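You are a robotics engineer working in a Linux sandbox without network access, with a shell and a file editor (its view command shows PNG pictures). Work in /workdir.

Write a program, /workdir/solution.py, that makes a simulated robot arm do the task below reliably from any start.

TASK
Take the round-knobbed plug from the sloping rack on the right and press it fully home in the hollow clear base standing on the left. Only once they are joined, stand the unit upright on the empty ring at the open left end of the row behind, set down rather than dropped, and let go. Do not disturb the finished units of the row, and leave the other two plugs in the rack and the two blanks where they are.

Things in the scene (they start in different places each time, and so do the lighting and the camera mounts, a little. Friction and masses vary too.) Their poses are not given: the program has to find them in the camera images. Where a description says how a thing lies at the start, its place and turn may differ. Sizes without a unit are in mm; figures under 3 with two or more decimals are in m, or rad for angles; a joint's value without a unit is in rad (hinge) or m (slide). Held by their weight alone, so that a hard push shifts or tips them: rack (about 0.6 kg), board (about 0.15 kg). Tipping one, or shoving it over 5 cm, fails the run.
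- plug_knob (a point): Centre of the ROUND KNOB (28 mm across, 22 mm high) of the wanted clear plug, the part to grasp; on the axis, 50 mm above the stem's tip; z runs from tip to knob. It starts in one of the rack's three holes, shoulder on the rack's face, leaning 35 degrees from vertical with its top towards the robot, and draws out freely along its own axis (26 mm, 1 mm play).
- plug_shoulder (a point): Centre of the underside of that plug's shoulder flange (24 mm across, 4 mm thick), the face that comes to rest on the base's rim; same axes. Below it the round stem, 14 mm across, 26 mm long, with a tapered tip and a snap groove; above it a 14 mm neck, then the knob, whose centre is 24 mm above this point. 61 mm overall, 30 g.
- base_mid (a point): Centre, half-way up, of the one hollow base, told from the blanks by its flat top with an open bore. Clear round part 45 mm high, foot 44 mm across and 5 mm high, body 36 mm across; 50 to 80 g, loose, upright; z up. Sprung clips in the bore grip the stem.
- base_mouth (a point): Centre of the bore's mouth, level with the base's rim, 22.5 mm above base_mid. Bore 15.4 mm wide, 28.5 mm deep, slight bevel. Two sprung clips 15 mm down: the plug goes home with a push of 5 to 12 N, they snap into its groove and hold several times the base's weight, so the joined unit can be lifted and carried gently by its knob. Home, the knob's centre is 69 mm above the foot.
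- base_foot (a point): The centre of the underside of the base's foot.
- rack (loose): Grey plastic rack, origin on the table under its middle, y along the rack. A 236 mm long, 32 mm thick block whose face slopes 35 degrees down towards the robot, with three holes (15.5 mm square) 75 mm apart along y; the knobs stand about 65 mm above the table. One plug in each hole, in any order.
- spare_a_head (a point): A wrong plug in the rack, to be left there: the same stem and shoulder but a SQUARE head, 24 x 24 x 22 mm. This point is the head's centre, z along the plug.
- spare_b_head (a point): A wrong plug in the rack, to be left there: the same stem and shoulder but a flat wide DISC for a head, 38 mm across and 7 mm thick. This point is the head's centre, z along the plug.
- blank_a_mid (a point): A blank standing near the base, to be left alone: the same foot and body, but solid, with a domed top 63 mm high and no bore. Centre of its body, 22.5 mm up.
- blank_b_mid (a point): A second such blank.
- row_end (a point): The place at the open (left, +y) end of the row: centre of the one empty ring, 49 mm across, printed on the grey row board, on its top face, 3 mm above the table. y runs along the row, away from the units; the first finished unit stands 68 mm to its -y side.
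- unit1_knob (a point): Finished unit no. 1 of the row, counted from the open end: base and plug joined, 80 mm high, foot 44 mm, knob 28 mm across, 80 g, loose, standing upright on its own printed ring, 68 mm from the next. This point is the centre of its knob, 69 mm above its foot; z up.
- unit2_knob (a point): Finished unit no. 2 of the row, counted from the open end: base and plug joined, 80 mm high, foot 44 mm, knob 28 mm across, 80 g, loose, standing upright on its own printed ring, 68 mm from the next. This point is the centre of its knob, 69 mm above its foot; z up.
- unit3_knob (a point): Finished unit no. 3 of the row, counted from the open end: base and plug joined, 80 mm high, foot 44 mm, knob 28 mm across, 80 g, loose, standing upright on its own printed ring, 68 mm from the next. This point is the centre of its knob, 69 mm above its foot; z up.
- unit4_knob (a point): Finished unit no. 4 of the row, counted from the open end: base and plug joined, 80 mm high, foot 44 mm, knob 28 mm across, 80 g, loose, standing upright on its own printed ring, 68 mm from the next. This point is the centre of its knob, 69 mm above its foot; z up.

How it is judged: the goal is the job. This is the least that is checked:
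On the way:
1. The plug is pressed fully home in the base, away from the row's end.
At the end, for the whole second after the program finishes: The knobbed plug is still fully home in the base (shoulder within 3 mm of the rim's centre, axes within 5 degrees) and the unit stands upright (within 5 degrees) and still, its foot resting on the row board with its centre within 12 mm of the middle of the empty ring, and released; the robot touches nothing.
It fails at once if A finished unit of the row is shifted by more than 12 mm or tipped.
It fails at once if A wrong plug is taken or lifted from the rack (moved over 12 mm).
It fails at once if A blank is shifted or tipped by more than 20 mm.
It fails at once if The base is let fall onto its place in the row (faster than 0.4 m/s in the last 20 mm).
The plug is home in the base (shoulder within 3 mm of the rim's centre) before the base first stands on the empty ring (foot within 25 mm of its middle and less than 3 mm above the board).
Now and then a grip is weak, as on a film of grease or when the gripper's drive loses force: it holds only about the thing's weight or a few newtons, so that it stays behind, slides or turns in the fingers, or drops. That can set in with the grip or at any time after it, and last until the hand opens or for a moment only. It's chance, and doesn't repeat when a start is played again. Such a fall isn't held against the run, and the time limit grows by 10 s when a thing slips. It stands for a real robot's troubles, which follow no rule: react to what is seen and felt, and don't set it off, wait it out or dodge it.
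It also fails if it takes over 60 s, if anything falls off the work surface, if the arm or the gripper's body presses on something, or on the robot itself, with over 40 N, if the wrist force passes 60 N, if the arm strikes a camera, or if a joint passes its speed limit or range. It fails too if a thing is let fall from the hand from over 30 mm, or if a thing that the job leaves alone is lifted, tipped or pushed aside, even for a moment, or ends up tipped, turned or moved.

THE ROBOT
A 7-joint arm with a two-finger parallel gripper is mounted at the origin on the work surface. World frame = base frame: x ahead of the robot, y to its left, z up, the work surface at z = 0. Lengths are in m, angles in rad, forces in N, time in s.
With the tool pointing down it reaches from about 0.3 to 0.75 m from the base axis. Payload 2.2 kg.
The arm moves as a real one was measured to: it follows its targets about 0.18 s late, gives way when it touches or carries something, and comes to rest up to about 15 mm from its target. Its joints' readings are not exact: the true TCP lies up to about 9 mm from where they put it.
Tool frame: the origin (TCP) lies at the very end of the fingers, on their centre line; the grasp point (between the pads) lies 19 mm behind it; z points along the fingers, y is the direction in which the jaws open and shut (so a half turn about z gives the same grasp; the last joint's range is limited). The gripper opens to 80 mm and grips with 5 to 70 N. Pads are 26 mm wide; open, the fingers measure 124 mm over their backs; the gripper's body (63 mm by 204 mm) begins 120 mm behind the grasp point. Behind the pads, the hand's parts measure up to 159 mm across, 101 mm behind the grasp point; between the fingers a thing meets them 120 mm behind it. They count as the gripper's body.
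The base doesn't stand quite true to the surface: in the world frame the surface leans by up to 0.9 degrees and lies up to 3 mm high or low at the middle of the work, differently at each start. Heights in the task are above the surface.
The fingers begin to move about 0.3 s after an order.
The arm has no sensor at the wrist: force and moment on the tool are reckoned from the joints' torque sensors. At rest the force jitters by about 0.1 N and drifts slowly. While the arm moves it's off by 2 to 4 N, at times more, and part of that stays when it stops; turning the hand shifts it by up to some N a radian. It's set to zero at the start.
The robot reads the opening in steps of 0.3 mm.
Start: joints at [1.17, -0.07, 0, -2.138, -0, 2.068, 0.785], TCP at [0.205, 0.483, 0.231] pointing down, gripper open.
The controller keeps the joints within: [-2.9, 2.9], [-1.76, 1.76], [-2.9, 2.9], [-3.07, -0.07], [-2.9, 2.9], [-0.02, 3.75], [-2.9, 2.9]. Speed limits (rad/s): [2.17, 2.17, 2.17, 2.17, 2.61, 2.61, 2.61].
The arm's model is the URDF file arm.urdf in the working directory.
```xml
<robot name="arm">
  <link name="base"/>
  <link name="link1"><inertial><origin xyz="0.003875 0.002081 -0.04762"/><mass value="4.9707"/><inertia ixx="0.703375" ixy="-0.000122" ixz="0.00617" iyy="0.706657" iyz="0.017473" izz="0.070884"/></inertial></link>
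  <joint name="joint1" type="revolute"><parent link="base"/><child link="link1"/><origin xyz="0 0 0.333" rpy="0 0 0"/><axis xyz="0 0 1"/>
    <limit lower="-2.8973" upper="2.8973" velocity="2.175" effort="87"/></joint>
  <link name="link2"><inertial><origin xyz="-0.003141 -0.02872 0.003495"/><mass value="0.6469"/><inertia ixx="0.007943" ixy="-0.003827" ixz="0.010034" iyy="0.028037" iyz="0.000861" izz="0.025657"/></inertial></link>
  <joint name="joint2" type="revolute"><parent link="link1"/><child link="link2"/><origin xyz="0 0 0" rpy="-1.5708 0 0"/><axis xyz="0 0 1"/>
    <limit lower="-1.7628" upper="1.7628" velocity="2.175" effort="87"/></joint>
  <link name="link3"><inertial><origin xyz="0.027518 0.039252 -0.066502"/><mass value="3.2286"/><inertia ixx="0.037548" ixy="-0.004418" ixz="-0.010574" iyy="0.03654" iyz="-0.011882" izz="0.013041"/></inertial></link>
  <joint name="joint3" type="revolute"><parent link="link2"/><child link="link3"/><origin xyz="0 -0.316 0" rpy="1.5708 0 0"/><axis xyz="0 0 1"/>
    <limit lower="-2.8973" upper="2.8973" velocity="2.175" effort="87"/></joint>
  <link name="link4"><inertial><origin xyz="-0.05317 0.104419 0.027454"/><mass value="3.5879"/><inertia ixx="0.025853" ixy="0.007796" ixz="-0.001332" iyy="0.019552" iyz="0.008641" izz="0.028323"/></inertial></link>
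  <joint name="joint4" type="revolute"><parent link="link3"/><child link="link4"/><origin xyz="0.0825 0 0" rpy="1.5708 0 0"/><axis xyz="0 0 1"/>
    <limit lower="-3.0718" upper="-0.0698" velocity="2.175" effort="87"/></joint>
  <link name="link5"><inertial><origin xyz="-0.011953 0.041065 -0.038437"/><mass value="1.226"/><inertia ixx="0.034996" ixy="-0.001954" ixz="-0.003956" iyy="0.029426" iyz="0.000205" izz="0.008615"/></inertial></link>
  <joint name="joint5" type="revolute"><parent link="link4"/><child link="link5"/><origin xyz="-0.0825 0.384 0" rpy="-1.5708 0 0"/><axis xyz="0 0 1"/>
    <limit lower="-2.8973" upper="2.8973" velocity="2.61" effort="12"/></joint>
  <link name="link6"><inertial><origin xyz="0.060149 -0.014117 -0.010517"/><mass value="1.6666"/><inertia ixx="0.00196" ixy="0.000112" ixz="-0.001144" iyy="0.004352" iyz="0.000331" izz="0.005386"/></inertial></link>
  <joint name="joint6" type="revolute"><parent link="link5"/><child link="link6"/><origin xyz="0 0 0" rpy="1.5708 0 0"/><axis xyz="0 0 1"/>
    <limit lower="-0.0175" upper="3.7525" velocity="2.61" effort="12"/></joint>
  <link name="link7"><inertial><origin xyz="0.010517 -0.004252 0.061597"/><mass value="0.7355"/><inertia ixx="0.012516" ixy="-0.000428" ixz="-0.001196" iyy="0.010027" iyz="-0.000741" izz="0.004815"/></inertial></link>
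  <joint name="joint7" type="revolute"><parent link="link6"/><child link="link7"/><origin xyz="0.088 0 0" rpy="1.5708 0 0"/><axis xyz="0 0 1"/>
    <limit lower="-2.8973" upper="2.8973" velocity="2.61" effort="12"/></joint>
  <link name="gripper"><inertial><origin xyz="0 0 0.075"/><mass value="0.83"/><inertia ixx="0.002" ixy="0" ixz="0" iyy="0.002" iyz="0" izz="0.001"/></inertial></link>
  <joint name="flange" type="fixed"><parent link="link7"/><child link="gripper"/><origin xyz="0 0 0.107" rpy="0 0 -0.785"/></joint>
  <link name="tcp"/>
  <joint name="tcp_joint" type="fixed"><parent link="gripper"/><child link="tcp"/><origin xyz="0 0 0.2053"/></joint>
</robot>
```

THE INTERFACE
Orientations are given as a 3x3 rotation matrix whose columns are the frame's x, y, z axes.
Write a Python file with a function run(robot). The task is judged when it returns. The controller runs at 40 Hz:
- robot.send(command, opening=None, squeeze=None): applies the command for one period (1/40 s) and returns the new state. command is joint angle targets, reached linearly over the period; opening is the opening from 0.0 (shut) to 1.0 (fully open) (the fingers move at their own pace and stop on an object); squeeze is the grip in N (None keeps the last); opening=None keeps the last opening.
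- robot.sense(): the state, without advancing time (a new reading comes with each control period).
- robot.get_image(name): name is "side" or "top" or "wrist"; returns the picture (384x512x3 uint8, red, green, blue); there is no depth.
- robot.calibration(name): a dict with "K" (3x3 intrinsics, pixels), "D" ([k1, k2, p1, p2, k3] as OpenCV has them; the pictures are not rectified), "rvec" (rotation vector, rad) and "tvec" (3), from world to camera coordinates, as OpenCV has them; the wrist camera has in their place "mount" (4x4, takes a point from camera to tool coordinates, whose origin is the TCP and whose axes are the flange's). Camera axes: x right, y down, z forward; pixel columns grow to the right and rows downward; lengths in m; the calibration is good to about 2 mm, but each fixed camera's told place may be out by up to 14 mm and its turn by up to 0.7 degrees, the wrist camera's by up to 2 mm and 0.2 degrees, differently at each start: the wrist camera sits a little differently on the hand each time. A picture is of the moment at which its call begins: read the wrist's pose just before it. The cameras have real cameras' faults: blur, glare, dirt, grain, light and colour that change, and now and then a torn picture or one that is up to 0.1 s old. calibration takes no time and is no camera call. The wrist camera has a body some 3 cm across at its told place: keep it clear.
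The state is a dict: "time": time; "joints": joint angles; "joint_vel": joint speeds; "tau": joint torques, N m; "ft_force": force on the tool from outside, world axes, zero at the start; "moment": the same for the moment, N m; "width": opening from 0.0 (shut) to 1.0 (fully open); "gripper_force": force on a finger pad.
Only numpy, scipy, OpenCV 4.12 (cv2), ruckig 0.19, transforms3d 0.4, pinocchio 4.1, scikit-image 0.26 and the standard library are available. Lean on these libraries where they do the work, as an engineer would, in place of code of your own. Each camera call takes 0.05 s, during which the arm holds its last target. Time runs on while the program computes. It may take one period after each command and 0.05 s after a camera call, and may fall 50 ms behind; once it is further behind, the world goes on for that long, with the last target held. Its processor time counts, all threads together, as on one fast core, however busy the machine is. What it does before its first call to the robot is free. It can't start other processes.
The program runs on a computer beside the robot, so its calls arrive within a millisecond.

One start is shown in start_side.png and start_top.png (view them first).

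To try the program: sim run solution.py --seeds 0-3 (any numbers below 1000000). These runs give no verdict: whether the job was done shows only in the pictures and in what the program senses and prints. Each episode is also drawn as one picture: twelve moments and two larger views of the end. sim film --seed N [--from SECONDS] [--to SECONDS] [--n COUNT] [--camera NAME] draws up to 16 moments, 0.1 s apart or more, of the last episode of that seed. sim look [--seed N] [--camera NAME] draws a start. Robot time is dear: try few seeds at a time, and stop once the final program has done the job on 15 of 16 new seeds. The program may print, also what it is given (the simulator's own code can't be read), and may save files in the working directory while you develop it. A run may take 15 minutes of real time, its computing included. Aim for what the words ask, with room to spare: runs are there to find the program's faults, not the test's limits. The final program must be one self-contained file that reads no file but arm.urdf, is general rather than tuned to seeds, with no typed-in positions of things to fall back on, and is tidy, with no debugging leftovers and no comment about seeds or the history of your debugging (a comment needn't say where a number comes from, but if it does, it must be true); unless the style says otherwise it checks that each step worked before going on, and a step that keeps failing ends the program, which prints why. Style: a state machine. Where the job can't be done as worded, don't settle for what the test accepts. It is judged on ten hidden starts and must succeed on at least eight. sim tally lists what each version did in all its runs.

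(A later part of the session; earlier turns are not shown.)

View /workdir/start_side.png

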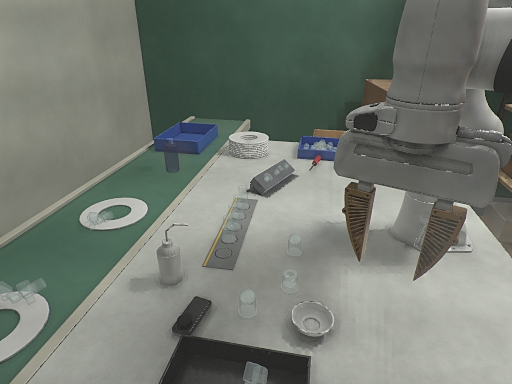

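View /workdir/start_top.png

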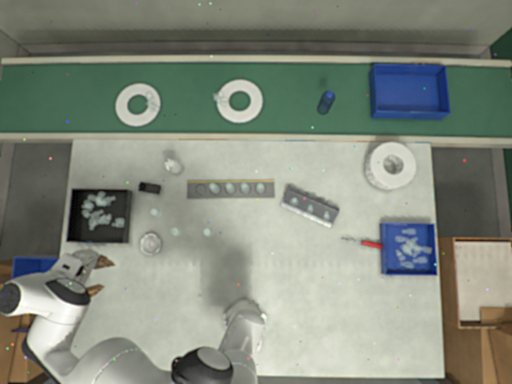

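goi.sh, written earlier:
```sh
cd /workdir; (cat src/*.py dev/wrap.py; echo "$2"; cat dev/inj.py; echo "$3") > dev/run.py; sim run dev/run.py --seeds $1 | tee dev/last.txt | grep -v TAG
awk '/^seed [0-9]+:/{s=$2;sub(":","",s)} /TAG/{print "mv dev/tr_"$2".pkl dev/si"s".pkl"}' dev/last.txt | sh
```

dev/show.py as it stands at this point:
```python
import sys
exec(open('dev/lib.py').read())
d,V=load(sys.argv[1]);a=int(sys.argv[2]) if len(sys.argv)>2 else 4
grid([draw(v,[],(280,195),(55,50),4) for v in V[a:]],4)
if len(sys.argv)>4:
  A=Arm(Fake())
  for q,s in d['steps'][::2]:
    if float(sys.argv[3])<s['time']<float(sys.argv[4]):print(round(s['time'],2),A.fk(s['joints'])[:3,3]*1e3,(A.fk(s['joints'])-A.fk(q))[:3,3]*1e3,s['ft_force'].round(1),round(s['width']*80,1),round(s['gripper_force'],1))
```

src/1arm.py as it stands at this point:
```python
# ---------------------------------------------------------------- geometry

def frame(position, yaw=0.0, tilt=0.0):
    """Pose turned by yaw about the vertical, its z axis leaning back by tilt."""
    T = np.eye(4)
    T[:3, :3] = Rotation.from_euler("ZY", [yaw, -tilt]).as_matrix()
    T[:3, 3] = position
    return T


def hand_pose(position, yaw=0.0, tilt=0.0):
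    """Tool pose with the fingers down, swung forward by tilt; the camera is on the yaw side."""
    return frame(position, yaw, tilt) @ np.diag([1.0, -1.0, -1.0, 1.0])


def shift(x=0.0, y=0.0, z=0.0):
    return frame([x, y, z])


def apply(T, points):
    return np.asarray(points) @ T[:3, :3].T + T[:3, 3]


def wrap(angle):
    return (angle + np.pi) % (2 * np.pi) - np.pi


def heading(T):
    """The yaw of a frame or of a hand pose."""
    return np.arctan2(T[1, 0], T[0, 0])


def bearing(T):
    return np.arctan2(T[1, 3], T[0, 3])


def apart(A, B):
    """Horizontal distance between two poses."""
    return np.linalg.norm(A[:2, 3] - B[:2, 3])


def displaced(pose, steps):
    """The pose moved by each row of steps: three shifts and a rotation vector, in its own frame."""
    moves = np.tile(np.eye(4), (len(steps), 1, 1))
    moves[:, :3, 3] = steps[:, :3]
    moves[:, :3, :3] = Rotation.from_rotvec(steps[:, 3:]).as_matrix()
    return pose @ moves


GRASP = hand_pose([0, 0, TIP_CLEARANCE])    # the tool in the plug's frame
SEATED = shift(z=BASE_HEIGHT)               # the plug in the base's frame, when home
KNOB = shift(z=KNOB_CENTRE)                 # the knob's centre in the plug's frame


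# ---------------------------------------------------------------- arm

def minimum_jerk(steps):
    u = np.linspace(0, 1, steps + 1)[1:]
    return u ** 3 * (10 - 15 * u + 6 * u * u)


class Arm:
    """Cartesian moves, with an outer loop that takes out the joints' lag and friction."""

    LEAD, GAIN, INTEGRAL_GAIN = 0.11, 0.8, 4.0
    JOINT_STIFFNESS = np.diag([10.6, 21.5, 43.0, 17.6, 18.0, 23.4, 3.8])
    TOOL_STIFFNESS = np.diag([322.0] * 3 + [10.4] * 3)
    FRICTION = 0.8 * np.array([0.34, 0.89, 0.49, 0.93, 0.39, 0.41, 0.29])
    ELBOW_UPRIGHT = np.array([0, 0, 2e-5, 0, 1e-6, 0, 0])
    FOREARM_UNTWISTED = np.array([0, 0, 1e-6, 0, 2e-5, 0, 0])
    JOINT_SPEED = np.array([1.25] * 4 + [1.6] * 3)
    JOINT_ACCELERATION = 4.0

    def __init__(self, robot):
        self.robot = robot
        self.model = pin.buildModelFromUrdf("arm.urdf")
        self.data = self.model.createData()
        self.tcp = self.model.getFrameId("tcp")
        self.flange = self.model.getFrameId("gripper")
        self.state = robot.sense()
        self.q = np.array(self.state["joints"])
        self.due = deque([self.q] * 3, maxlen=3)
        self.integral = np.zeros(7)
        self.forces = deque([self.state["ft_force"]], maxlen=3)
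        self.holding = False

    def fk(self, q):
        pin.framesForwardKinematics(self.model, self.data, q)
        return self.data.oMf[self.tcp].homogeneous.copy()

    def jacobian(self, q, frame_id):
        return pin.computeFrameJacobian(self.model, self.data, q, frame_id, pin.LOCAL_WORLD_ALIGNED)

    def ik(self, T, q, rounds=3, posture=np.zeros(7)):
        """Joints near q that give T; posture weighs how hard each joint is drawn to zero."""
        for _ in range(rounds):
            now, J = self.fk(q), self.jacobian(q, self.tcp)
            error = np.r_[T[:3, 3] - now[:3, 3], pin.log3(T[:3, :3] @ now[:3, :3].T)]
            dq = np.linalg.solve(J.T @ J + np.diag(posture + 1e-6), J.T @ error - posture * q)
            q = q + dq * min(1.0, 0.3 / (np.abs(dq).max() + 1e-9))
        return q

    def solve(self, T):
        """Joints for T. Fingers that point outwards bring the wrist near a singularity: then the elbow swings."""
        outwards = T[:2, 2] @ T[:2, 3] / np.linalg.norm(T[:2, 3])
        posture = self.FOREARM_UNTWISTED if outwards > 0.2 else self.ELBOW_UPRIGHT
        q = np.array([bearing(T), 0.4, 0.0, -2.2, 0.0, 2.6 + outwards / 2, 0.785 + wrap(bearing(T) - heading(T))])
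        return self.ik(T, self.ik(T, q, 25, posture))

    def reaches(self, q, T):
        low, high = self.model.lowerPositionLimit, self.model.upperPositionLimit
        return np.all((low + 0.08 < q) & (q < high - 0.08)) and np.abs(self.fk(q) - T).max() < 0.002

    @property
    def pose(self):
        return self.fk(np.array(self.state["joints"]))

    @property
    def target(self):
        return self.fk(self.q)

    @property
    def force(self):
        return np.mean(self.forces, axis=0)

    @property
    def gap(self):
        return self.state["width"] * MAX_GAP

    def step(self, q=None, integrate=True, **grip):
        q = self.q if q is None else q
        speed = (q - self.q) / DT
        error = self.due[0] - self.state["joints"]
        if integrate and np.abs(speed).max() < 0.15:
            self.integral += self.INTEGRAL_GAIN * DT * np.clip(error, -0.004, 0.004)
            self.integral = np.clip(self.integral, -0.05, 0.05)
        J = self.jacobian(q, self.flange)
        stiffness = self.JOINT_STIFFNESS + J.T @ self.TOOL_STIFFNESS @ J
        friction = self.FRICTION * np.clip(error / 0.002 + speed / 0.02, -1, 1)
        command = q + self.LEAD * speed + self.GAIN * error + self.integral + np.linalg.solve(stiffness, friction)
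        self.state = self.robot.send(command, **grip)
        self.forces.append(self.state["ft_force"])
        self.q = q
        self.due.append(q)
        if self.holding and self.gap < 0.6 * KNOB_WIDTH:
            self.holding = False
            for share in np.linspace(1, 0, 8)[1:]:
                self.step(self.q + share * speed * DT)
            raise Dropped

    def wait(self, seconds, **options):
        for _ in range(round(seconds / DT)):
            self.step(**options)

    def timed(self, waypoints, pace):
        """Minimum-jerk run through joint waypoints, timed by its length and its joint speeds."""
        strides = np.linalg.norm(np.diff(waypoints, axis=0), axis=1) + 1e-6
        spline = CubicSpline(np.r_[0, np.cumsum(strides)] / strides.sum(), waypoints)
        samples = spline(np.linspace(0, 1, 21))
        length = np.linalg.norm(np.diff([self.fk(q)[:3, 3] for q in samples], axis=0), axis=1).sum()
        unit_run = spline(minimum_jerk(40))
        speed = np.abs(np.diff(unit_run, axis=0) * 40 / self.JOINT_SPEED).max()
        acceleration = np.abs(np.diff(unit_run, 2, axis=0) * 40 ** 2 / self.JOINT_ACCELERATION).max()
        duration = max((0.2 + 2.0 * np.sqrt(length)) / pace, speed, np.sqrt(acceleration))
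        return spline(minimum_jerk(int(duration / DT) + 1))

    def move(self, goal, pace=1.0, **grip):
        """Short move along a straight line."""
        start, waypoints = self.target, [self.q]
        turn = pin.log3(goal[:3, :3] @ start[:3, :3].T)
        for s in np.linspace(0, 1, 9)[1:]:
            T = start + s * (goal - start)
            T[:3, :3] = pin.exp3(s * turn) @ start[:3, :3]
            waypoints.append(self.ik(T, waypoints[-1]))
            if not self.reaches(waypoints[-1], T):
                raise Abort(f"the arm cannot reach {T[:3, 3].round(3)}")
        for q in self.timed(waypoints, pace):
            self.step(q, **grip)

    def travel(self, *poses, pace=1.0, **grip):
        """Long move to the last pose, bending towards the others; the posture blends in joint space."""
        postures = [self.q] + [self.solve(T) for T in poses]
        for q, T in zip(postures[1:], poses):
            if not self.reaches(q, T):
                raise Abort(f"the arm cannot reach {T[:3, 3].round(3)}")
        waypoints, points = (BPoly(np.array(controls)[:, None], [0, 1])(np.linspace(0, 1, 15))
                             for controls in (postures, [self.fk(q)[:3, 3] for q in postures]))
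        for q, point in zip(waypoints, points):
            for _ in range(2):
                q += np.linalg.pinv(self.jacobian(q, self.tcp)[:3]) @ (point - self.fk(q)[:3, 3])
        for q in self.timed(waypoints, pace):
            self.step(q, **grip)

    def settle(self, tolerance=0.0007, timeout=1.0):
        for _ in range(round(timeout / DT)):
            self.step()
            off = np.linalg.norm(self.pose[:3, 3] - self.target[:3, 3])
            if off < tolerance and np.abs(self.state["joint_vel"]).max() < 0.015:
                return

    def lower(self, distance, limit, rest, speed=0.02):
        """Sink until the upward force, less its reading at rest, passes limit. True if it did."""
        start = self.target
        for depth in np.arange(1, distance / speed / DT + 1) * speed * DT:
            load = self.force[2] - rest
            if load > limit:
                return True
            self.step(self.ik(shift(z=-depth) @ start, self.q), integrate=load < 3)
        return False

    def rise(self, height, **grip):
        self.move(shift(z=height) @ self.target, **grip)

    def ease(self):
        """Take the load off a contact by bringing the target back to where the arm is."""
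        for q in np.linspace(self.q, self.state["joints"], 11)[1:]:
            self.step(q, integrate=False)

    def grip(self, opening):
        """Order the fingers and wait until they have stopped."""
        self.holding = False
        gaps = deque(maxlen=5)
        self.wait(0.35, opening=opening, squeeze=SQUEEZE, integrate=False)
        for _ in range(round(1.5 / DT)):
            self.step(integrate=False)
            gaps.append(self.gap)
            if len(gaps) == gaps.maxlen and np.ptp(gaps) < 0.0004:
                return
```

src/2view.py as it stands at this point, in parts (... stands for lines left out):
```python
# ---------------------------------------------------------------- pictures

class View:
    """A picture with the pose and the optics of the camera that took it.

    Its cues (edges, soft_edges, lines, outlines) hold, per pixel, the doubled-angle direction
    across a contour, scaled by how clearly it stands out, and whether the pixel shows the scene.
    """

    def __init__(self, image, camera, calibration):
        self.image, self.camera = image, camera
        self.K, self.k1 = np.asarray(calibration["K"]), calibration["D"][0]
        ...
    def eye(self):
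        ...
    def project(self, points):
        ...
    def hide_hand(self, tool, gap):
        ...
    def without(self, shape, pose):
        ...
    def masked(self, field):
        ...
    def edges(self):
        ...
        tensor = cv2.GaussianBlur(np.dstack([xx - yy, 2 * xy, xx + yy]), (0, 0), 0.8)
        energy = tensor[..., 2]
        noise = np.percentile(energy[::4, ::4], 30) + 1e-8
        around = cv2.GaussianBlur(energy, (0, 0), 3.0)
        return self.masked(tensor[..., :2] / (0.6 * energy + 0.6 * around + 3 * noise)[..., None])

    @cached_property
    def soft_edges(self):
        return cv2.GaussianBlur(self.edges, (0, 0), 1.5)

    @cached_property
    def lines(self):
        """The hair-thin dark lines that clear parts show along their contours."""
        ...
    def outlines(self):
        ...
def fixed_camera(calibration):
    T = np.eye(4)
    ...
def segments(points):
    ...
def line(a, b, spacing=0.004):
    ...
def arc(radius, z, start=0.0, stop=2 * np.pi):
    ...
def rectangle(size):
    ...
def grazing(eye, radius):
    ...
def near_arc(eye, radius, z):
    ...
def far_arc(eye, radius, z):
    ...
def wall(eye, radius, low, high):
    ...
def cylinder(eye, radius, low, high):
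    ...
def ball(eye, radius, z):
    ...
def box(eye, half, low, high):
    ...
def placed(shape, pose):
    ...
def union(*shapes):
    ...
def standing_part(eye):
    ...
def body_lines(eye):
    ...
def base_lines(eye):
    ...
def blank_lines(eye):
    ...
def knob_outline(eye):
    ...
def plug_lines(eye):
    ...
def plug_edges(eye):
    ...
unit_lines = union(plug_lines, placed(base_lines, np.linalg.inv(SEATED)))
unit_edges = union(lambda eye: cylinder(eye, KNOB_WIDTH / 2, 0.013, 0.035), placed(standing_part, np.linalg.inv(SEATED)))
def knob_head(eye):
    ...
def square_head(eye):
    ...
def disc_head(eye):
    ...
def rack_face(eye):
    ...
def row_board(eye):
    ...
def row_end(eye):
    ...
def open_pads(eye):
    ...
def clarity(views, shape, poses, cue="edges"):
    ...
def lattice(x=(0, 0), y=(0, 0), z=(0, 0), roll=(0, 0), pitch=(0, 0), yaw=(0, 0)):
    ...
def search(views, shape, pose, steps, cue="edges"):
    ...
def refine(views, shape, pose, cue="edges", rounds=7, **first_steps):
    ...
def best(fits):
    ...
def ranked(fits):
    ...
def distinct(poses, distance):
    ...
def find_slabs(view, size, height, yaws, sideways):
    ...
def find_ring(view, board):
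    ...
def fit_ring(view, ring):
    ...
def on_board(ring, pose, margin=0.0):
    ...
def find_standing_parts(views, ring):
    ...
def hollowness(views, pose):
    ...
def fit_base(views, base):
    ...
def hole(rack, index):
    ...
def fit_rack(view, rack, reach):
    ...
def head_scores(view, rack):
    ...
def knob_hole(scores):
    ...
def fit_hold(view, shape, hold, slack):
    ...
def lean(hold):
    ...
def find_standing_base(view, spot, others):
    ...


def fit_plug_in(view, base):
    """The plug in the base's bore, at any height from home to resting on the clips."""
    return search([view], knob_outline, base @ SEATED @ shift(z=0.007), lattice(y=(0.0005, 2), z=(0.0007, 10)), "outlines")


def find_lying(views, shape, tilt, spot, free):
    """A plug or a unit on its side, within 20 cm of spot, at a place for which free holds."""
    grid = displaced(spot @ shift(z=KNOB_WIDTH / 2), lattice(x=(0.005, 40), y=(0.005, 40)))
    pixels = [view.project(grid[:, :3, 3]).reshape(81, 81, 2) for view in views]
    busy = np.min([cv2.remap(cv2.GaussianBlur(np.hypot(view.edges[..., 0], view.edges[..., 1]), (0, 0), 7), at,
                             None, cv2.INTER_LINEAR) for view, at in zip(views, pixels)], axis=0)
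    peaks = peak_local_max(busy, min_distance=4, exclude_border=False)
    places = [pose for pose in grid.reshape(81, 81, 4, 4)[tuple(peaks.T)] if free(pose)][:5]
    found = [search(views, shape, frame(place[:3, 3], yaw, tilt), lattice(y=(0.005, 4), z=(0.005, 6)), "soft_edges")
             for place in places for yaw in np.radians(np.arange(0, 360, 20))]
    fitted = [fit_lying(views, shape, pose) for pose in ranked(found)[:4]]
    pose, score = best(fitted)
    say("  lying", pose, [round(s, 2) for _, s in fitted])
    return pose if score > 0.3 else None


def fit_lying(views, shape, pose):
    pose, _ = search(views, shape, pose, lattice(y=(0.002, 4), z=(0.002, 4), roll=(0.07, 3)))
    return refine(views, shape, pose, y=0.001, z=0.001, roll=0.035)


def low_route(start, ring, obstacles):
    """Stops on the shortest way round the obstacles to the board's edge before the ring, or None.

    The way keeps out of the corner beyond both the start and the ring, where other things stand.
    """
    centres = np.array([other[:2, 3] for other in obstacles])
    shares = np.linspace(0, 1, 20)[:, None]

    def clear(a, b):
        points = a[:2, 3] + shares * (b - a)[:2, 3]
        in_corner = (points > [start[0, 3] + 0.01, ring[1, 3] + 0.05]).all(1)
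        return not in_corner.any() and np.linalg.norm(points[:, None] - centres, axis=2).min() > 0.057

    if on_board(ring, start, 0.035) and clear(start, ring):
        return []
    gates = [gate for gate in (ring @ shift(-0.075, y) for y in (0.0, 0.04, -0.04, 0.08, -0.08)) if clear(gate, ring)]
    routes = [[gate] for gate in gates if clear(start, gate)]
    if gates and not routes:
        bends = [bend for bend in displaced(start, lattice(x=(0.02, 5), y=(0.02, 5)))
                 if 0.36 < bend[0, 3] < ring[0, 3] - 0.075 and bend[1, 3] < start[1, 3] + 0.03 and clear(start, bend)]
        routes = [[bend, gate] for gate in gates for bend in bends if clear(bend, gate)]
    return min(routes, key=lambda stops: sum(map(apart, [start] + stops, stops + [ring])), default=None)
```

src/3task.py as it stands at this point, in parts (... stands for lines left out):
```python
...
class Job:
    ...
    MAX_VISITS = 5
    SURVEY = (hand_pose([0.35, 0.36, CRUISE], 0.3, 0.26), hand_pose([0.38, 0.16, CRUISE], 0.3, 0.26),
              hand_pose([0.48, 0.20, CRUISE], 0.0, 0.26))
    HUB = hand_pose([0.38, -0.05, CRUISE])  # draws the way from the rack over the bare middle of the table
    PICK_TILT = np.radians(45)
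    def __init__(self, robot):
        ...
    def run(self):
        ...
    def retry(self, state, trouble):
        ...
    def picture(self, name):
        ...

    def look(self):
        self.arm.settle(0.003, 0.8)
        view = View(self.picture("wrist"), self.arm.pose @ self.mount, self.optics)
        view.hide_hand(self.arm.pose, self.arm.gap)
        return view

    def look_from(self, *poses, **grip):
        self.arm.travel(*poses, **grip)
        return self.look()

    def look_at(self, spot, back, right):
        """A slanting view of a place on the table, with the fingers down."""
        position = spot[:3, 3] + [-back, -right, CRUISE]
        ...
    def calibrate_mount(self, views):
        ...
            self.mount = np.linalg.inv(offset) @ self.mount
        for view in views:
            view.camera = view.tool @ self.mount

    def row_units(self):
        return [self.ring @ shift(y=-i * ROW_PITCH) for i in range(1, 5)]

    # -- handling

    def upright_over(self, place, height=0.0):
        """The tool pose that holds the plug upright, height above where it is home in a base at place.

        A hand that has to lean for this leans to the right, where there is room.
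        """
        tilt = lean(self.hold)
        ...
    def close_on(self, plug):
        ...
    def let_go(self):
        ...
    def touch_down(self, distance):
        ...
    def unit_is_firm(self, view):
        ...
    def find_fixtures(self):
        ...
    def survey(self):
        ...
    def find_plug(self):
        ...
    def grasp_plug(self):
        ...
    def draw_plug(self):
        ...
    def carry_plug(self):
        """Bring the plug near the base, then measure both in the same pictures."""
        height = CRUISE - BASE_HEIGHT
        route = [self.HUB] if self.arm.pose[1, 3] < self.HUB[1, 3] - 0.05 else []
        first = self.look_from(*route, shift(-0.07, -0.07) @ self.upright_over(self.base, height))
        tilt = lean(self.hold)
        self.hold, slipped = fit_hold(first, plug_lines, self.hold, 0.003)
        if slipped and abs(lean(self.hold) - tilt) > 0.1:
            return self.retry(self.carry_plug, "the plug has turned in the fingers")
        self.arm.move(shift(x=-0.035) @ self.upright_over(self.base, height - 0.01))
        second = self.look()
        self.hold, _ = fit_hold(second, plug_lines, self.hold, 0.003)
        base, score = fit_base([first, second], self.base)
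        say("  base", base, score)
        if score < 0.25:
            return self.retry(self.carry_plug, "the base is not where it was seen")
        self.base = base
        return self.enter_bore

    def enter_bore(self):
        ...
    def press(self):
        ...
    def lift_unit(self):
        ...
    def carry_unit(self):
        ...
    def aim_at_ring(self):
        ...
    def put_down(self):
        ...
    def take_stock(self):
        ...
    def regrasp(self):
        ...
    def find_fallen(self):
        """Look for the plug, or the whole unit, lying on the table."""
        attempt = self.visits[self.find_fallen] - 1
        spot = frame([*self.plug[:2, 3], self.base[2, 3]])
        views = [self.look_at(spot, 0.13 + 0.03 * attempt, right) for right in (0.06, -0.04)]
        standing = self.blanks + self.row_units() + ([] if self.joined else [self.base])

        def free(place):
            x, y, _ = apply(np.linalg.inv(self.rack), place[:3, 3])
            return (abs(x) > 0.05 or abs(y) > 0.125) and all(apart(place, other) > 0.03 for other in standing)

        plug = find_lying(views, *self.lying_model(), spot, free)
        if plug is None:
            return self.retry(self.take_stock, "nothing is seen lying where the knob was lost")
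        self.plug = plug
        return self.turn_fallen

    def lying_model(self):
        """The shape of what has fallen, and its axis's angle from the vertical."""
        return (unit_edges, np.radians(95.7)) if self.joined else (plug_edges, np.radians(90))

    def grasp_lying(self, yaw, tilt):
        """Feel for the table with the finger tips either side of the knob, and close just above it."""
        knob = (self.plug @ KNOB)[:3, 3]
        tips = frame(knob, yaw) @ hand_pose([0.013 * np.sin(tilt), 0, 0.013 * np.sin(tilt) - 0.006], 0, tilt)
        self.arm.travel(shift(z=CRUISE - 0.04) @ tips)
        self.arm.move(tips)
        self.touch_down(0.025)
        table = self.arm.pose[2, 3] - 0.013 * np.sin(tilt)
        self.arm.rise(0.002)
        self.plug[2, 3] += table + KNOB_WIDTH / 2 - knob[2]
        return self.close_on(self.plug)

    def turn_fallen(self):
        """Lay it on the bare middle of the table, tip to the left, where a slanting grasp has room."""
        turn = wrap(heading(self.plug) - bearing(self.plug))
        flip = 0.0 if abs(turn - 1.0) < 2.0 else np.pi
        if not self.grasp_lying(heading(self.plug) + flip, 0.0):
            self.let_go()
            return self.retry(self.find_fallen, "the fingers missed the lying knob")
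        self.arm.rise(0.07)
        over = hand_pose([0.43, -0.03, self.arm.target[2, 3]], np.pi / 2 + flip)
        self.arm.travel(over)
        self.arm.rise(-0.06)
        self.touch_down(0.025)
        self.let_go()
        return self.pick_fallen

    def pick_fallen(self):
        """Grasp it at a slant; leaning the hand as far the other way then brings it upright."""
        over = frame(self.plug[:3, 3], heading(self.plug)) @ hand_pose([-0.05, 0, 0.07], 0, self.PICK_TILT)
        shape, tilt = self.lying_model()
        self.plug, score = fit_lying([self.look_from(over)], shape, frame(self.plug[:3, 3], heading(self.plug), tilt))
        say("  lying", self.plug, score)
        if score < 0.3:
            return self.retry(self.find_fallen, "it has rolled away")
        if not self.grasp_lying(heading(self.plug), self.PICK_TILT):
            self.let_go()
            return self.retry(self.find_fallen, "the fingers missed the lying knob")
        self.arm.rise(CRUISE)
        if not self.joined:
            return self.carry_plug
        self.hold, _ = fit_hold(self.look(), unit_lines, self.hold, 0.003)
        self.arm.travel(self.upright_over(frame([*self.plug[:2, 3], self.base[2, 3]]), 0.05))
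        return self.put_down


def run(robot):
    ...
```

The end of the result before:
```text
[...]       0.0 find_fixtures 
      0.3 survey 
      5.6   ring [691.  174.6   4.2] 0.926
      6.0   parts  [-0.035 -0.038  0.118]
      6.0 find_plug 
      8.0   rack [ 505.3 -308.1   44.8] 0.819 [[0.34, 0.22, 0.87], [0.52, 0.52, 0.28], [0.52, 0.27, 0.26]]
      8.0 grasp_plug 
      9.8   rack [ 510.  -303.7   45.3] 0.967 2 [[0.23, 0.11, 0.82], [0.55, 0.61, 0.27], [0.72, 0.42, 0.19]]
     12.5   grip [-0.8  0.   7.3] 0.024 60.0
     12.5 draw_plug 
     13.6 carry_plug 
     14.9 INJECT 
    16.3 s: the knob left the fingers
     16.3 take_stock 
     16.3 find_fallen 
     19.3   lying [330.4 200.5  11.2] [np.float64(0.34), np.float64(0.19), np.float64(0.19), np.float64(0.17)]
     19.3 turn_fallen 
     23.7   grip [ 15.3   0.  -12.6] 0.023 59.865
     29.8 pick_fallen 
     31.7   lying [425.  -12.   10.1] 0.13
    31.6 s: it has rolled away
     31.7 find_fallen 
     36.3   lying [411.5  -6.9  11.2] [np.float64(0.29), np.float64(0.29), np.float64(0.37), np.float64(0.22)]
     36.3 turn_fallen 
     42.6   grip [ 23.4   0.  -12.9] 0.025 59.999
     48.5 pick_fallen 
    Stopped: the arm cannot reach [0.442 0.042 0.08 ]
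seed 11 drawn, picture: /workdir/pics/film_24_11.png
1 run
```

```bash
cd /workdir; cat > dev/t_ly.py <<'E'
import sys
exec(open('dev/lib.py').read())
d,V=load(sys.argv[1]);W=[v for v in V if 'fallen' in v.r['state']]
grid([np.clip(v.image[:340,:,::-1].astype('f4')*230/np.percentile(v.image,95),0,255).astype('u1') for v in W],3)
E
python dev/t_ly.py i11
```

View /workdir/dev/o.png

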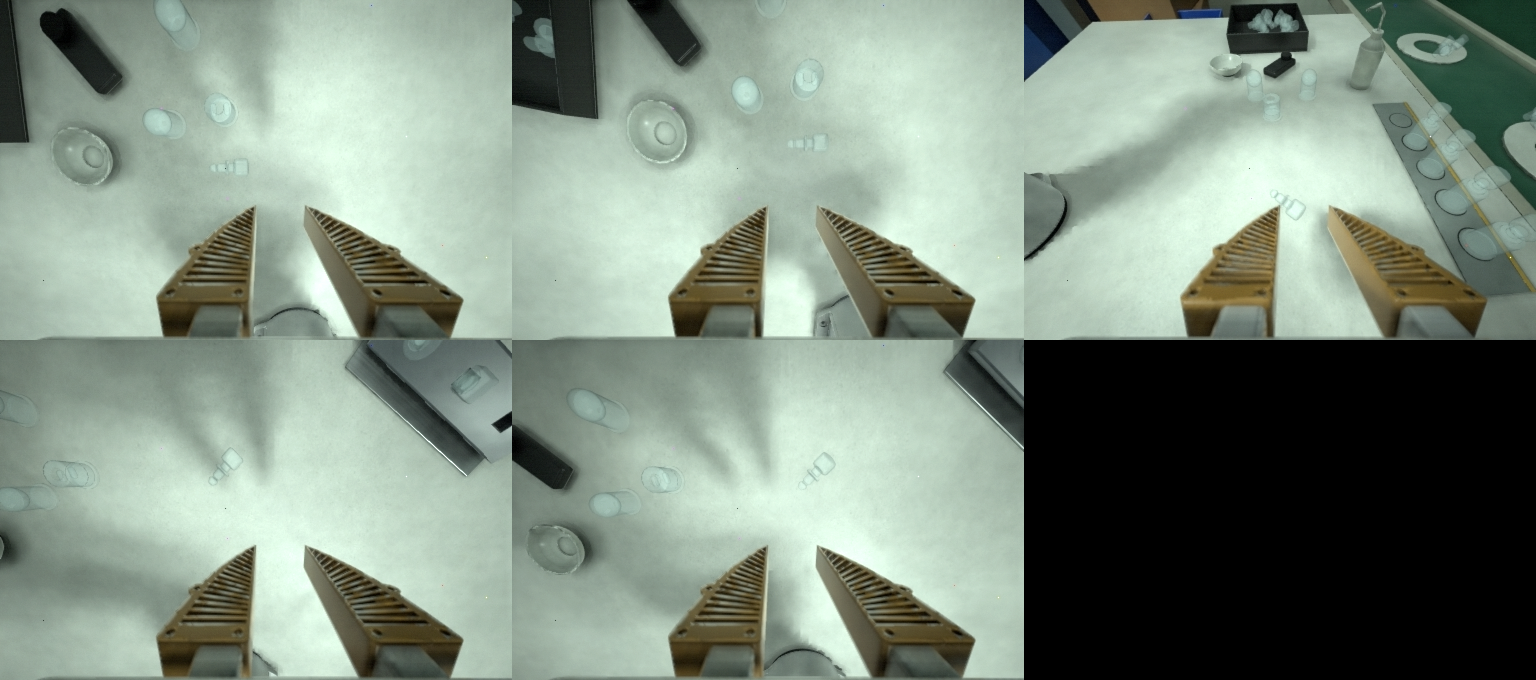

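```bash
cd /workdir; python - <<'E'
s=open('src/1arm.py').read()
s=s.replace('''    """The yaw of a frame or of a hand pose."""
    return np.arctan2(T[1, 0], T[0, 0])''','''    """The yaw of a frame, whatever its tilt."""
    return np.arctan2(-T[0, 1], T[1, 1])''').replace('''        q = np.array([bearing(T), 0.4, 0.0, -2.2, 0.0, 2.6 + outwards / 2, 0.785 + wrap(bearing(T) - heading(T))])''','''        turn = wrap(bearing(T) - heading(T @ FLIP))
        q = np.array([bearing(T), 0.4, 0.0, -2.2, 0.0, 2.6 + outwards / 2, 0.785 + turn])''').replace("@ np.diag([1.0, -1.0, -1.0, 1.0])","@ FLIP").replace("# ---------------------------------------------------------------- geometry\n","# ---------------------------------------------------------------- geometry\n\nFLIP = np.diag([1.0, -1.0, -1.0, 1.0])\n\n")
open('src/1arm.py','w').write(s)
E
cat > dev/t_ly2.py <<'E'
exec(open('dev/lib.py').read())
def say(n,T=None,*a):print(n,'' if T is None else np.round(T[:3,3]*1e3,1),a)
d,V=load('i11');W=[v for v in V if 'fallen' in v.r['state']];o=[]
def sil(e,r,lo,hi):return np.concatenate([wall(e,r,lo,hi),far_arc(e,r,hi)])
def two(e,r,lo,hi):
    a=(near_arc if e[2]>lo else far_arc)(e,r,lo);b=(far_arc if e[2]>hi else near_arc)(e,r,hi)
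    return np.concatenate([a,b,sides(e,r,lo,hi)])
def sides(e,r,lo,hi):return np.concatenate([line([r*np.cos(a),r*np.sin(a),lo],[r*np.cos(a),r*np.sin(a),hi]) for a in grazing(e,r)])
def M(i):return lambda e:np.concatenate([two(e,.014-i,.013+i,.035-i),sides(e,.007-i,-.021,.013)])
for vs,spot in ((W[:2],shift(.38,.1,-.003)),(W[3:5],shift(.42,0,-.003))):
    t=time.time();P=find_lying(vs,plug_edges,np.pi/2,spot,lambda p:p[0,3]<.39 and p[1,3]<.25 or p[1,3]<.1 and p[0,3]<.48 and p[1,3]>-.1);print(time.time()-t)
    for n,sh,cue in (('e',plug_edges,'edges'),('e0',M(0),'edges'),('l1',M(.001),'outlines')):
        T,s=refine(vs,sh,P,cue,x=.002,y=.001,z=.001,roll=.03,pitch=.05);print(n,s,T[:3,3]*1e3,np.degrees(np.arccos(T[2,2])))
    o+=[draw(vs[0],[],vs[0].project(T[:3,3]).round(),26,8),draw(vs[0],[(sh,T)],vs[0].project(T[:3,3]).round(),26,8),draw(vs[1],[],vs[1].project(T[:3,3]).round(),26,8),draw(vs[1],[(sh,T)],vs[1].project(T[:3,3]).round(),26,8)]
grid(o,4)
E
OMP_NUM_THREADS=1 python dev/t_ly2.py
```

View /workdir/dev/o.png

```text
  lying [330.5 200.4  11. ] ([np.float64(0.34), np.float64(0.19), np.float64(0.19), np.float64(0.34)],)
0.7440450191497803
e 0.34804423398907686 [330.18  200.172   6.861] 89.70521505052234
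e0 0.324319438289995 [330.49  199.328   7.624] 86.69608203824016
l1 0.2488162592879862 [330.746 199.444   7.155] 86.57007180850306
  lying [411.6  -6.9  11. ] ([np.float64(0.37), np.float64(0.2), np.float64(0.18), np.float64(0.19)],)
0.7522578239440918
e 0.3730444637872399 [411.473  -7.245   8.63 ] 87.2796702090417
e0 0.40054762620176926 [412.492  -8.264   5.854] 88.959169246365
l1 0.3428105483050723 [411.947  -6.855   9.152] 90.27206963086692
```

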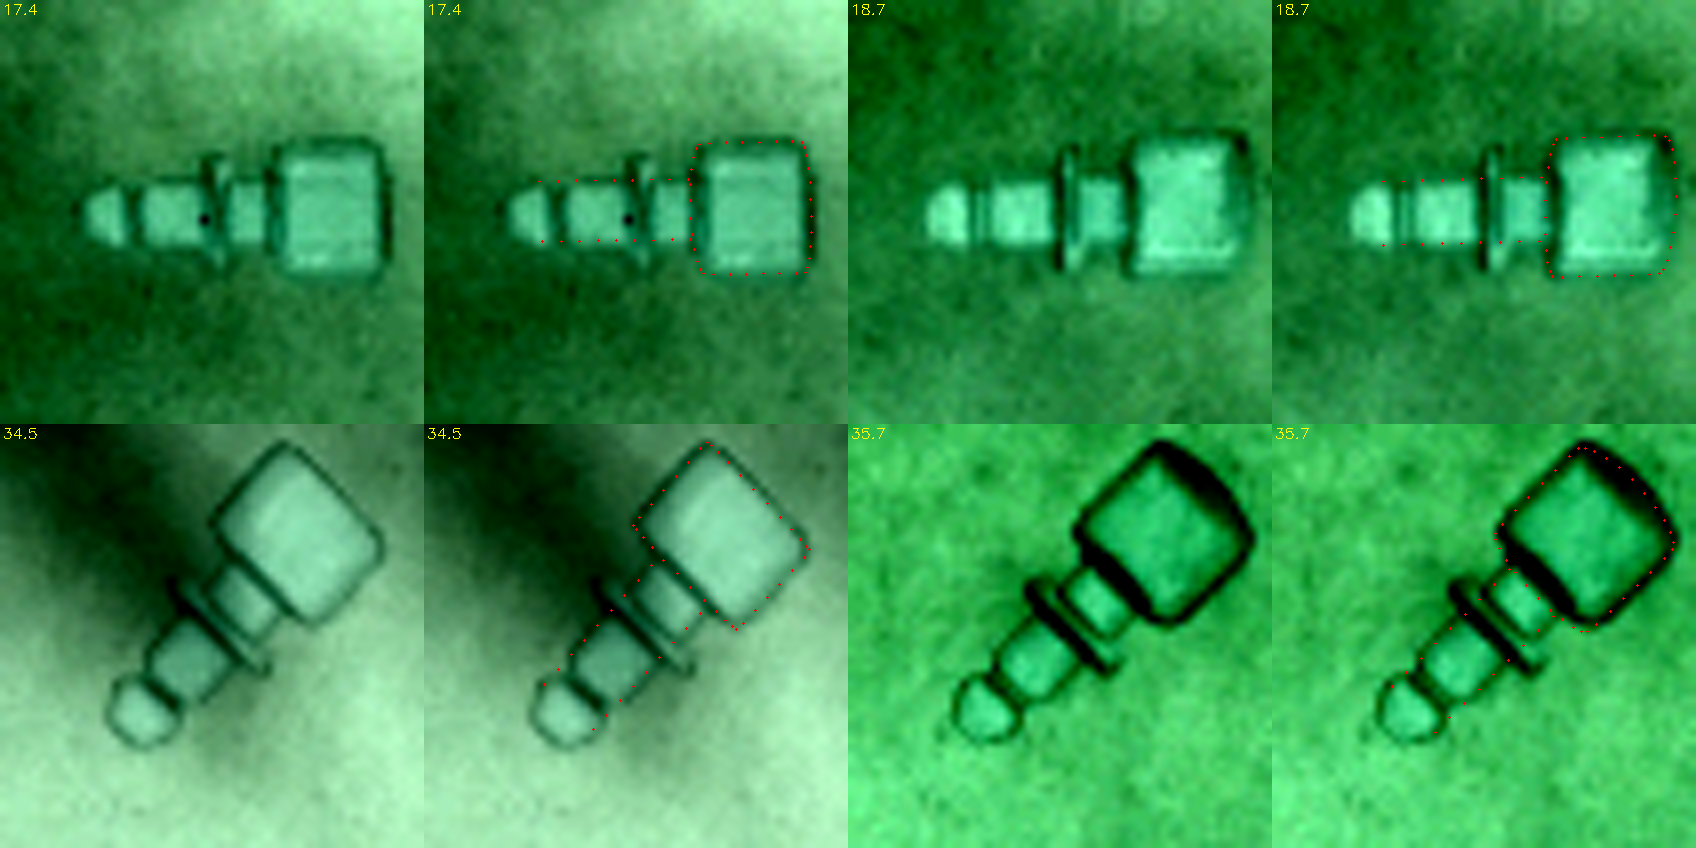

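```bash
cd /workdir; cat >> dev/t_ly2.py <<'E'
print('---')
def M2(e):return np.concatenate([M(.001)(e),near_arc(e,.011,.002),near_arc(e,.006,-.0165),line([0,-.006,-.021],[0,0,-.026]),line([0,.006,-.021],[0,0,-.026])])
d9,V9=load(9);W9=[v for v in V9 if 'fallen' in v.r['state']];o=[]
def cands(views,shape,tilt,spot):
    grid = displaced(spot @ shift(z=KNOB_WIDTH / 2), lattice(x=(0.005, 40), y=(0.005, 40)))
    pixels = [view.project(grid[:, :3, 3]).reshape(81, 81, 2) for view in views]
    busy = np.min([cv2.remap(cv2.GaussianBlur(np.hypot(view.edges[..., 0], view.edges[..., 1]), (0, 0), 7), at,None, cv2.INTER_LINEAR) for view, at in zip(views, pixels)], axis=0)
    peaks = peak_local_max(busy, min_distance=4, exclude_border=False)[:10]
    for pk in peaks:
        pl=grid.reshape(81,81,4,4)[tuple(pk)]
        f=[search(views, shape, frame(pl[:3, 3], yaw, tilt), lattice(y=(0.005, 4), z=(0.005, 6)), "soft_edges") for yaw in np.radians(np.arange(0, 360, 20))]
        P,s=best(fit_lying(views,shape,p) for p in ranked(f)[:2])
        r=[np.mean([refine([v],sh,P,cue,4,y=.001,z=.001,roll=.02)[1] for v in views]) for sh,cue in ((shape,'edges'),(plug_lines,'outlines'),(M2,'outlines'),(M2,'lines'),(unit_lines,'outlines'))]
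        print(P[:2,3]*1e3,round(busy[tuple(pk)],2),round(s,2),np.round(r,2))
    print()
cands(W[:2],plug_edges,np.pi/2,shift(.38,.1,-.005));cands(W[3:5],plug_edges,np.pi/2,shift(.42,0,-.005));cands(W9[2:4],unit_edges,1.67,shift(.64,.1,0))
grid([np.clip(v.image[:340,:,::-1].astype('f4')*230/np.percentile(v.image,95),0,255).astype('u1') for v in W9],3)
E
OMP_NUM_THREADS=1 python dev/t_ly2.py | sed -n '/---/,$p'
```

View /workdir/dev/o.png

```text
---
[422.959 200.355] 0.52 0.23 [0.22 0.07 0.09 0.05 0.05]
[383.209 320.16 ] 0.48 0.22 [0.23 0.08 0.1  0.06 0.05]
[330.373 200.209] 0.46 0.35 [0.33 0.21 0.22 0.12 0.12]
[502.993 313.369] 0.43 0.31 [0.21 0.03 0.08 0.03 0.02]
[208.963  68.938] 0.3 0.1 [0.08 0.02 0.02 0.01 0.02]
[269.977 121.823] 0.29 0.08 [0.08 0.01 0.01 0.01 0.01]
[182.449 276.762] 0.28 0.1 [0.08 0.02 0.03 0.01 0.01]
[306.775  84.098] 0.27 0.06 [0.06 0.02 0.02 0.01 0.02]
[292.766  49.296] 0.27 0.05 [0.06 0.02 0.03 0.01 0.01]
[482.263 164.278] 0.25 0.1 [0.1  0.03 0.03 0.01 0.02]

[ 593.156 -199.913] 0.6 0.33 [0.32 0.15 0.14 0.06 0.15]
[ 553.764 -191.148] 0.54 0.19 [0.19 0.01 0.06 0.05 0.01]
[411.566  -7.087] 0.51 0.37 [0.36 0.23 0.31 0.19 0.13]
[478.057  49.763] 0.45 0.15 [0.14 0.03 0.03 0.01 0.02]
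[429.072 219.067] 0.45 0.29 [0.27 0.07 0.11 0.07 0.07]
[275.682 216.455] 0.35 0.09 [0.09 0.02 0.03 0.01 0.01]
[333.302 158.892] 0.35 0.08 [0.08 0.03 0.02 0.01 0.02]
[597.226 169.314] 0.29 0.21 [0.1  0.06 0.05 0.04 0.07]
[600.766  79.791] 0.29 0.14 [0.07 0.02 0.02 0.01 0.03]
[482.466  51.98 ] 0.27 0.13 [0.14 0.02 0.02 0.   0.02]

[655.206  68.231] 0.64 0.23 [0.23 0.03 0.05 0.02 0.08]
[664.131 270.351] 0.62 0.32 [0.33 0.02 0.04 0.02 0.08]
[658.951 -72.847] 0.62 0.26 [0.26 0.04 0.   0.01 0.09]
[658.534 -71.654] 0.61 0.26 [0.26 0.03 0.   0.01 0.1 ]
[653.999   0.975] 0.6 0.2 [0.23 0.02 0.05 0.04 0.1 ]
[651.774  -8.53 ] 0.6 0.24 [0.24 0.08 0.09 0.06 0.1 ]
[655.289 134.12 ] 0.56 0.21 [0.23 0.01 0.06 0.03 0.12]
[553.069 -81.079] 0.56 0.25 [0.24 0.01 0.02 0.   0.09]
[699.831 227.781] 0.54 0.21 [0.23 0.02 0.03 0.01 0.06]
[585.021  13.844] 0.53 0.42 [0.44 0.14 0.17 0.1  0.2 ]
```

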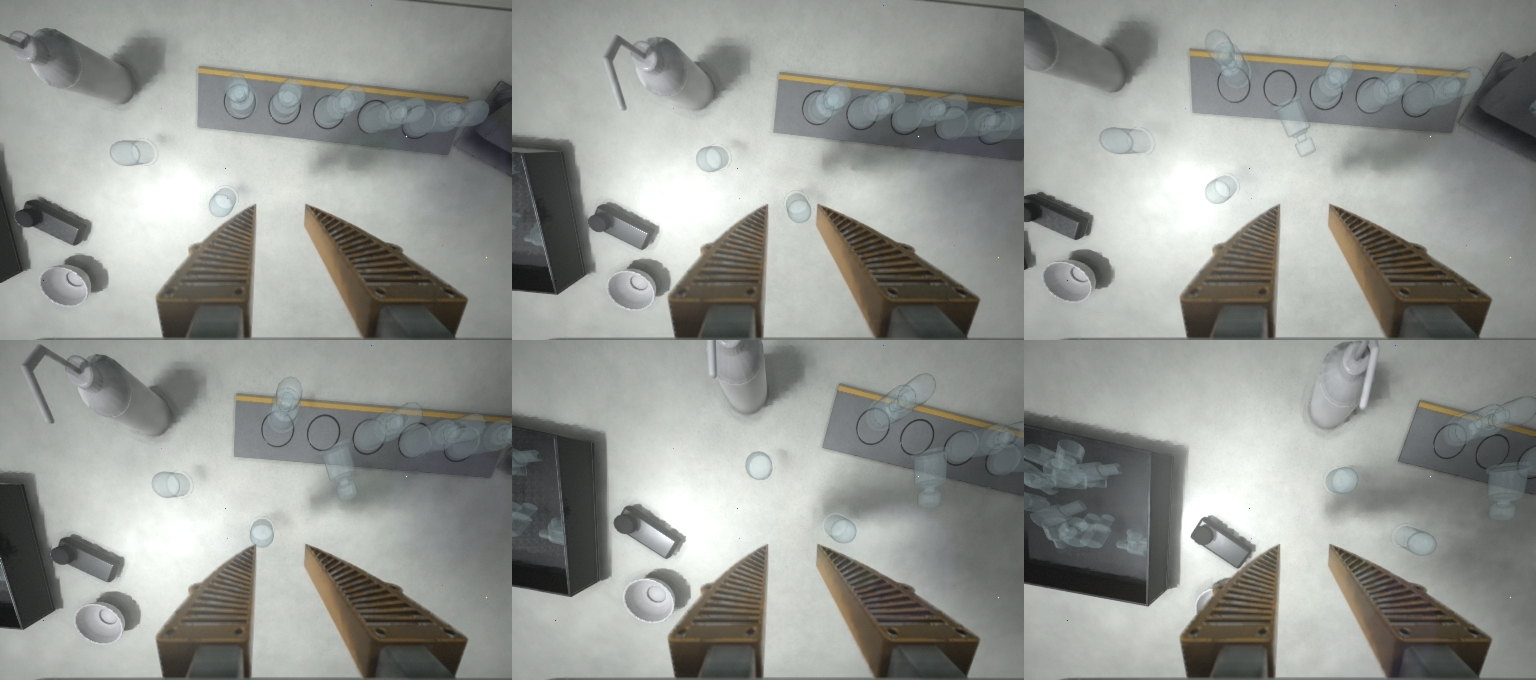

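```bash
cd /workdir; python - <<'E'
s=open('src/2view.py').read()
i=s.index('def find_lying');j=s.index('def low_route')
s=s[:i]+'''def lying(pose, joined):
    """The plug's frame at the place and heading of pose; a unit rests on its foot and its rim, knob down."""
    return frame(pose[:3, 3], heading(pose), np.pi / 2 + (np.arctan2(0.004, 0.040) if joined else 0.0))


def find_lying(views, joined, spot, free):
    """A plug or a unit on its side, within 20 cm of spot, at a place for which free holds."""
    grid = displaced(spot @ shift(z=KNOB_WIDTH / 2), lattice(x=(0.005, 40), y=(0.005, 40))).reshape(81, 81, 4, 4)
    busy = np.min([cv2.remap(cv2.GaussianBlur(np.hypot(view.edges[..., 0], view.edges[..., 1]), (0, 0), 7),
                             view.project(grid[..., :3, 3]), None, cv2.INTER_LINEAR) for view in views], axis=0)
    peaks = peak_local_max(busy, min_distance=4, exclude_border=False)
    fits = []
    for place in [pose for pose in grid[tuple(peaks.T)] if free(pose)][:8]:
        found = [search(views, unit_edges if joined else plug_edges, lying(frame(place[:3, 3], yaw), joined),
                        lattice(y=(0.005, 3), z=(0.005, 5)), "soft_edges") for yaw in np.radians(np.arange(0, 360, 20))]
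        fits += [fit_lying(views, joined, pose) for pose in ranked(found)[:2]]
    say("  lying", None, [round(float(s), 2) for _, s in fits])
    return best(fit for fit in fits if free(fit[0]))


def fit_lying(views, joined, pose):
    """Scored by both edges and lines, as things that are not clear show no lines."""
    edges, lines = (unit_edges, unit_lines) if joined else (plug_edges, plug_lines)
    pose, _ = search(views, edges, pose, lattice(y=(0.002, 4), z=(0.002, 4), roll=(0.07, 3)))
    pose, score = refine(views, edges, pose, rounds=4, y=0.001, z=0.001, roll=0.035)
    return pose, score + np.mean([search([view], lines, pose, lattice(y=(0.0007, 3), z=(0.0007, 3)), "outlines")[1]
                                  for view in views])


'''+s[j:]
open('src/2view.py','w').write(s)
s=open('src/3task.py').read()
i=s.index("        standing = self.blanks + self.row_units() + (");j=s.index("    def grasp_lying")
s=s[:i]+'''        plug, score = find_lying(views, self.joined, spot, self.is_free)
        say("  lying", plug, score)
        if score < 0.45:
            return self.retry(self.take_stock, "nothing is seen lying where the knob was lost")
        self.plug = plug
        if not all(self.is_free(plug @ KNOB @ shift(y=y)) for y in (-0.03, 0.03)):
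            raise Abort("what fell lies too close to other things to be picked up without moving them")
        return self.turn_fallen

'''+s[j:]
s=s.replace('''    # -- handling
''','''    def is_free(self, place):
        """Whether a place on the table is off the rack and off every standing part."""
        x, y, _ = apply(np.linalg.inv(self.rack), place[:3, 3])
        standing = self.blanks + self.row_units() + ([] if self.joined else [self.base])
        return (abs(x) > 0.05 or abs(y) > 0.125) and all(apart(place, other) > 0.033 for other in standing)

    # -- handling
''')
s=s.replace('''        shape, tilt = self.lying_model()
        self.plug, score = fit_lying([self.look_from(over)], shape, frame(self.plug[:3, 3], heading(self.plug), tilt))
''','''        self.plug, score = fit_lying([self.look_from(over)], self.joined, lying(self.plug, self.joined))
''').replace("if score < 0.3:\n            return self.retry(self.find_fallen, \"it has","if score < 0.4:\n            return self.retry(self.find_fallen, \"it has")
s=s.replace("self.arm.rise(0.07)","self.arm.rise(0.085)").replace("self.arm.rise(-0.06)","self.arm.rise(-0.075)")
s=s.replace("hand_pose([-0.05, 0, 0.07], 0, self.PICK_TILT)","hand_pose([-0.085, 0, 0.045], 0, self.PICK_TILT)")
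s=s.replace("self.look_from(*route, shift(-0.07, -0.07) @ self.upright_over(self.base, height))","self.look_from(*route, shift(-0.07, -0.07) @ self.upright_over(self.base, height), pace=0.75)")
s=s.replace("def look_from(self, *poses, **grip):\n        self.arm.travel(*poses, **grip)","def look_from(self, *poses, **options):\n        self.arm.travel(*poses, **options)")
open('src/3task.py','w').write(s)
E
sh dev/goi.sh 11 "WHEN='cur==\"carry_plug\" and p[1]>-.15';LONG=6;WIDE=.42"
```

```text
seed 11: stopped at 70.00 s: out of time (70.0 s, 4.03 s of it while the program computed)
  peaks (forces smoothed over 0.04 s; joint_speed as a share of its limit): {'wrist_N': 16.75, 'joint_speed': 0.62}
  printed:
      0.0 find_fixtures 
      0.3 survey 
      5.5   ring [690.9 174.6   4.2] 0.925
      5.8   parts  [-0.037 -0.037  0.127]
      5.8 find_plug 
      7.7   rack [ 505.4 -308.    44.9] 0.818 [[0.33, 0.22, 0.87], [0.52, 0.52, 0.28], [0.51, 0.27, 0.26]]
      7.8 grasp_plug 
      9.7   rack [ 510.1 -303.7   45.1] 0.962 2 [[0.23, 0.12, 0.82], [0.55, 0.61, 0.28], [0.73, 0.43, 0.18]]
     12.4   grip [-0.9  0.   7.3] 0.024 60.0
     12.4 draw_plug 
     13.5 carry_plug 
     14.7 INJECT 
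    16.1 s: the knob left the fingers
     16.1 take_stock 
     16.1 find_fallen 
     19.2   lying  [0.52, 0.24, 0.1, 0.1, 0.06, 0.06, 0.14, 0.11, 0.07, 0.07, 0.12, 0.12, 0.12, 0.12, 0.08, 0.1]
     19.2   lying [312.  191.8  11.2] 0.518
     19.2 turn_fallen 
     24.9   grip [ 24.1   0.  -12.9] 0.024 60.0
     30.8 pick_fallen 
     32.7   lying [423.3  -9.6  11.9] 0.687
     37.1   grip [11.9  0.   8.4] 0.021 60.149
    39.0 s: the fingers missed the lying knob
     39.0 find_fallen 
     44.0   lying  [0.66, 0.65, 0.14, 0.13, 0.08, 0.11, 0.1, 0.07, 0.12, 0.21, 0.08, 0.1, 0.13, 0.13, 0.14, 0.14]
     44.0   lying [426.4  -6.1  11.2] 0.662
     44.0 turn_fallen 
     49.5   grip [ 24.2   0.  -12.3] 0.022 59.992
    51.4 s: the fingers missed the lying knob
     51.4 find_fallen 
     55.5   lying  [0.63, 0.63, 0.12, 0.12, 0.27, 0.11, 0.08, 0.09, 0.1, 0.08, 0.1, 0.18, 0.09, 0.07, 0.11, 0.09]
     55.5   lying [425.1  -5.8  11.2] 0.632
     55.5 turn_fallen 
     60.9   grip [ 24.    0.  -12.5] 0.022 60.0
    62.7 s: the fingers missed the lying knob
     62.7 find_fallen 
     66.4   lying  [0.4, 0.29, 0.14, 0.14, 0.14, 0.13, 0.09, 0.09, 0.12, 0.11, 0.11, 0.08, 0.19, 0.18, 0.1, 0.08]
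     66.4   lying [423.2 -54.   11.2] 0.402
    65.7 s: nothing is seen lying where the knob was lost
     66.4 take_stock 
     66.4 find_fallen 
     69.8   lying  [0.29, 0.58, 0.18, 0.17, 0.13, 0.13, 0.1, 0.11, 0.12, 0.13, 0.1, 0.07, 0.13, 0.12, 0.11, 0.1]
     69.8   lying [423.7  -5.8  11.2] 0.582
     69.8 turn_fallen 
seed 11 drawn, picture: /workdir/pics/film_25_11.png
1 run
```

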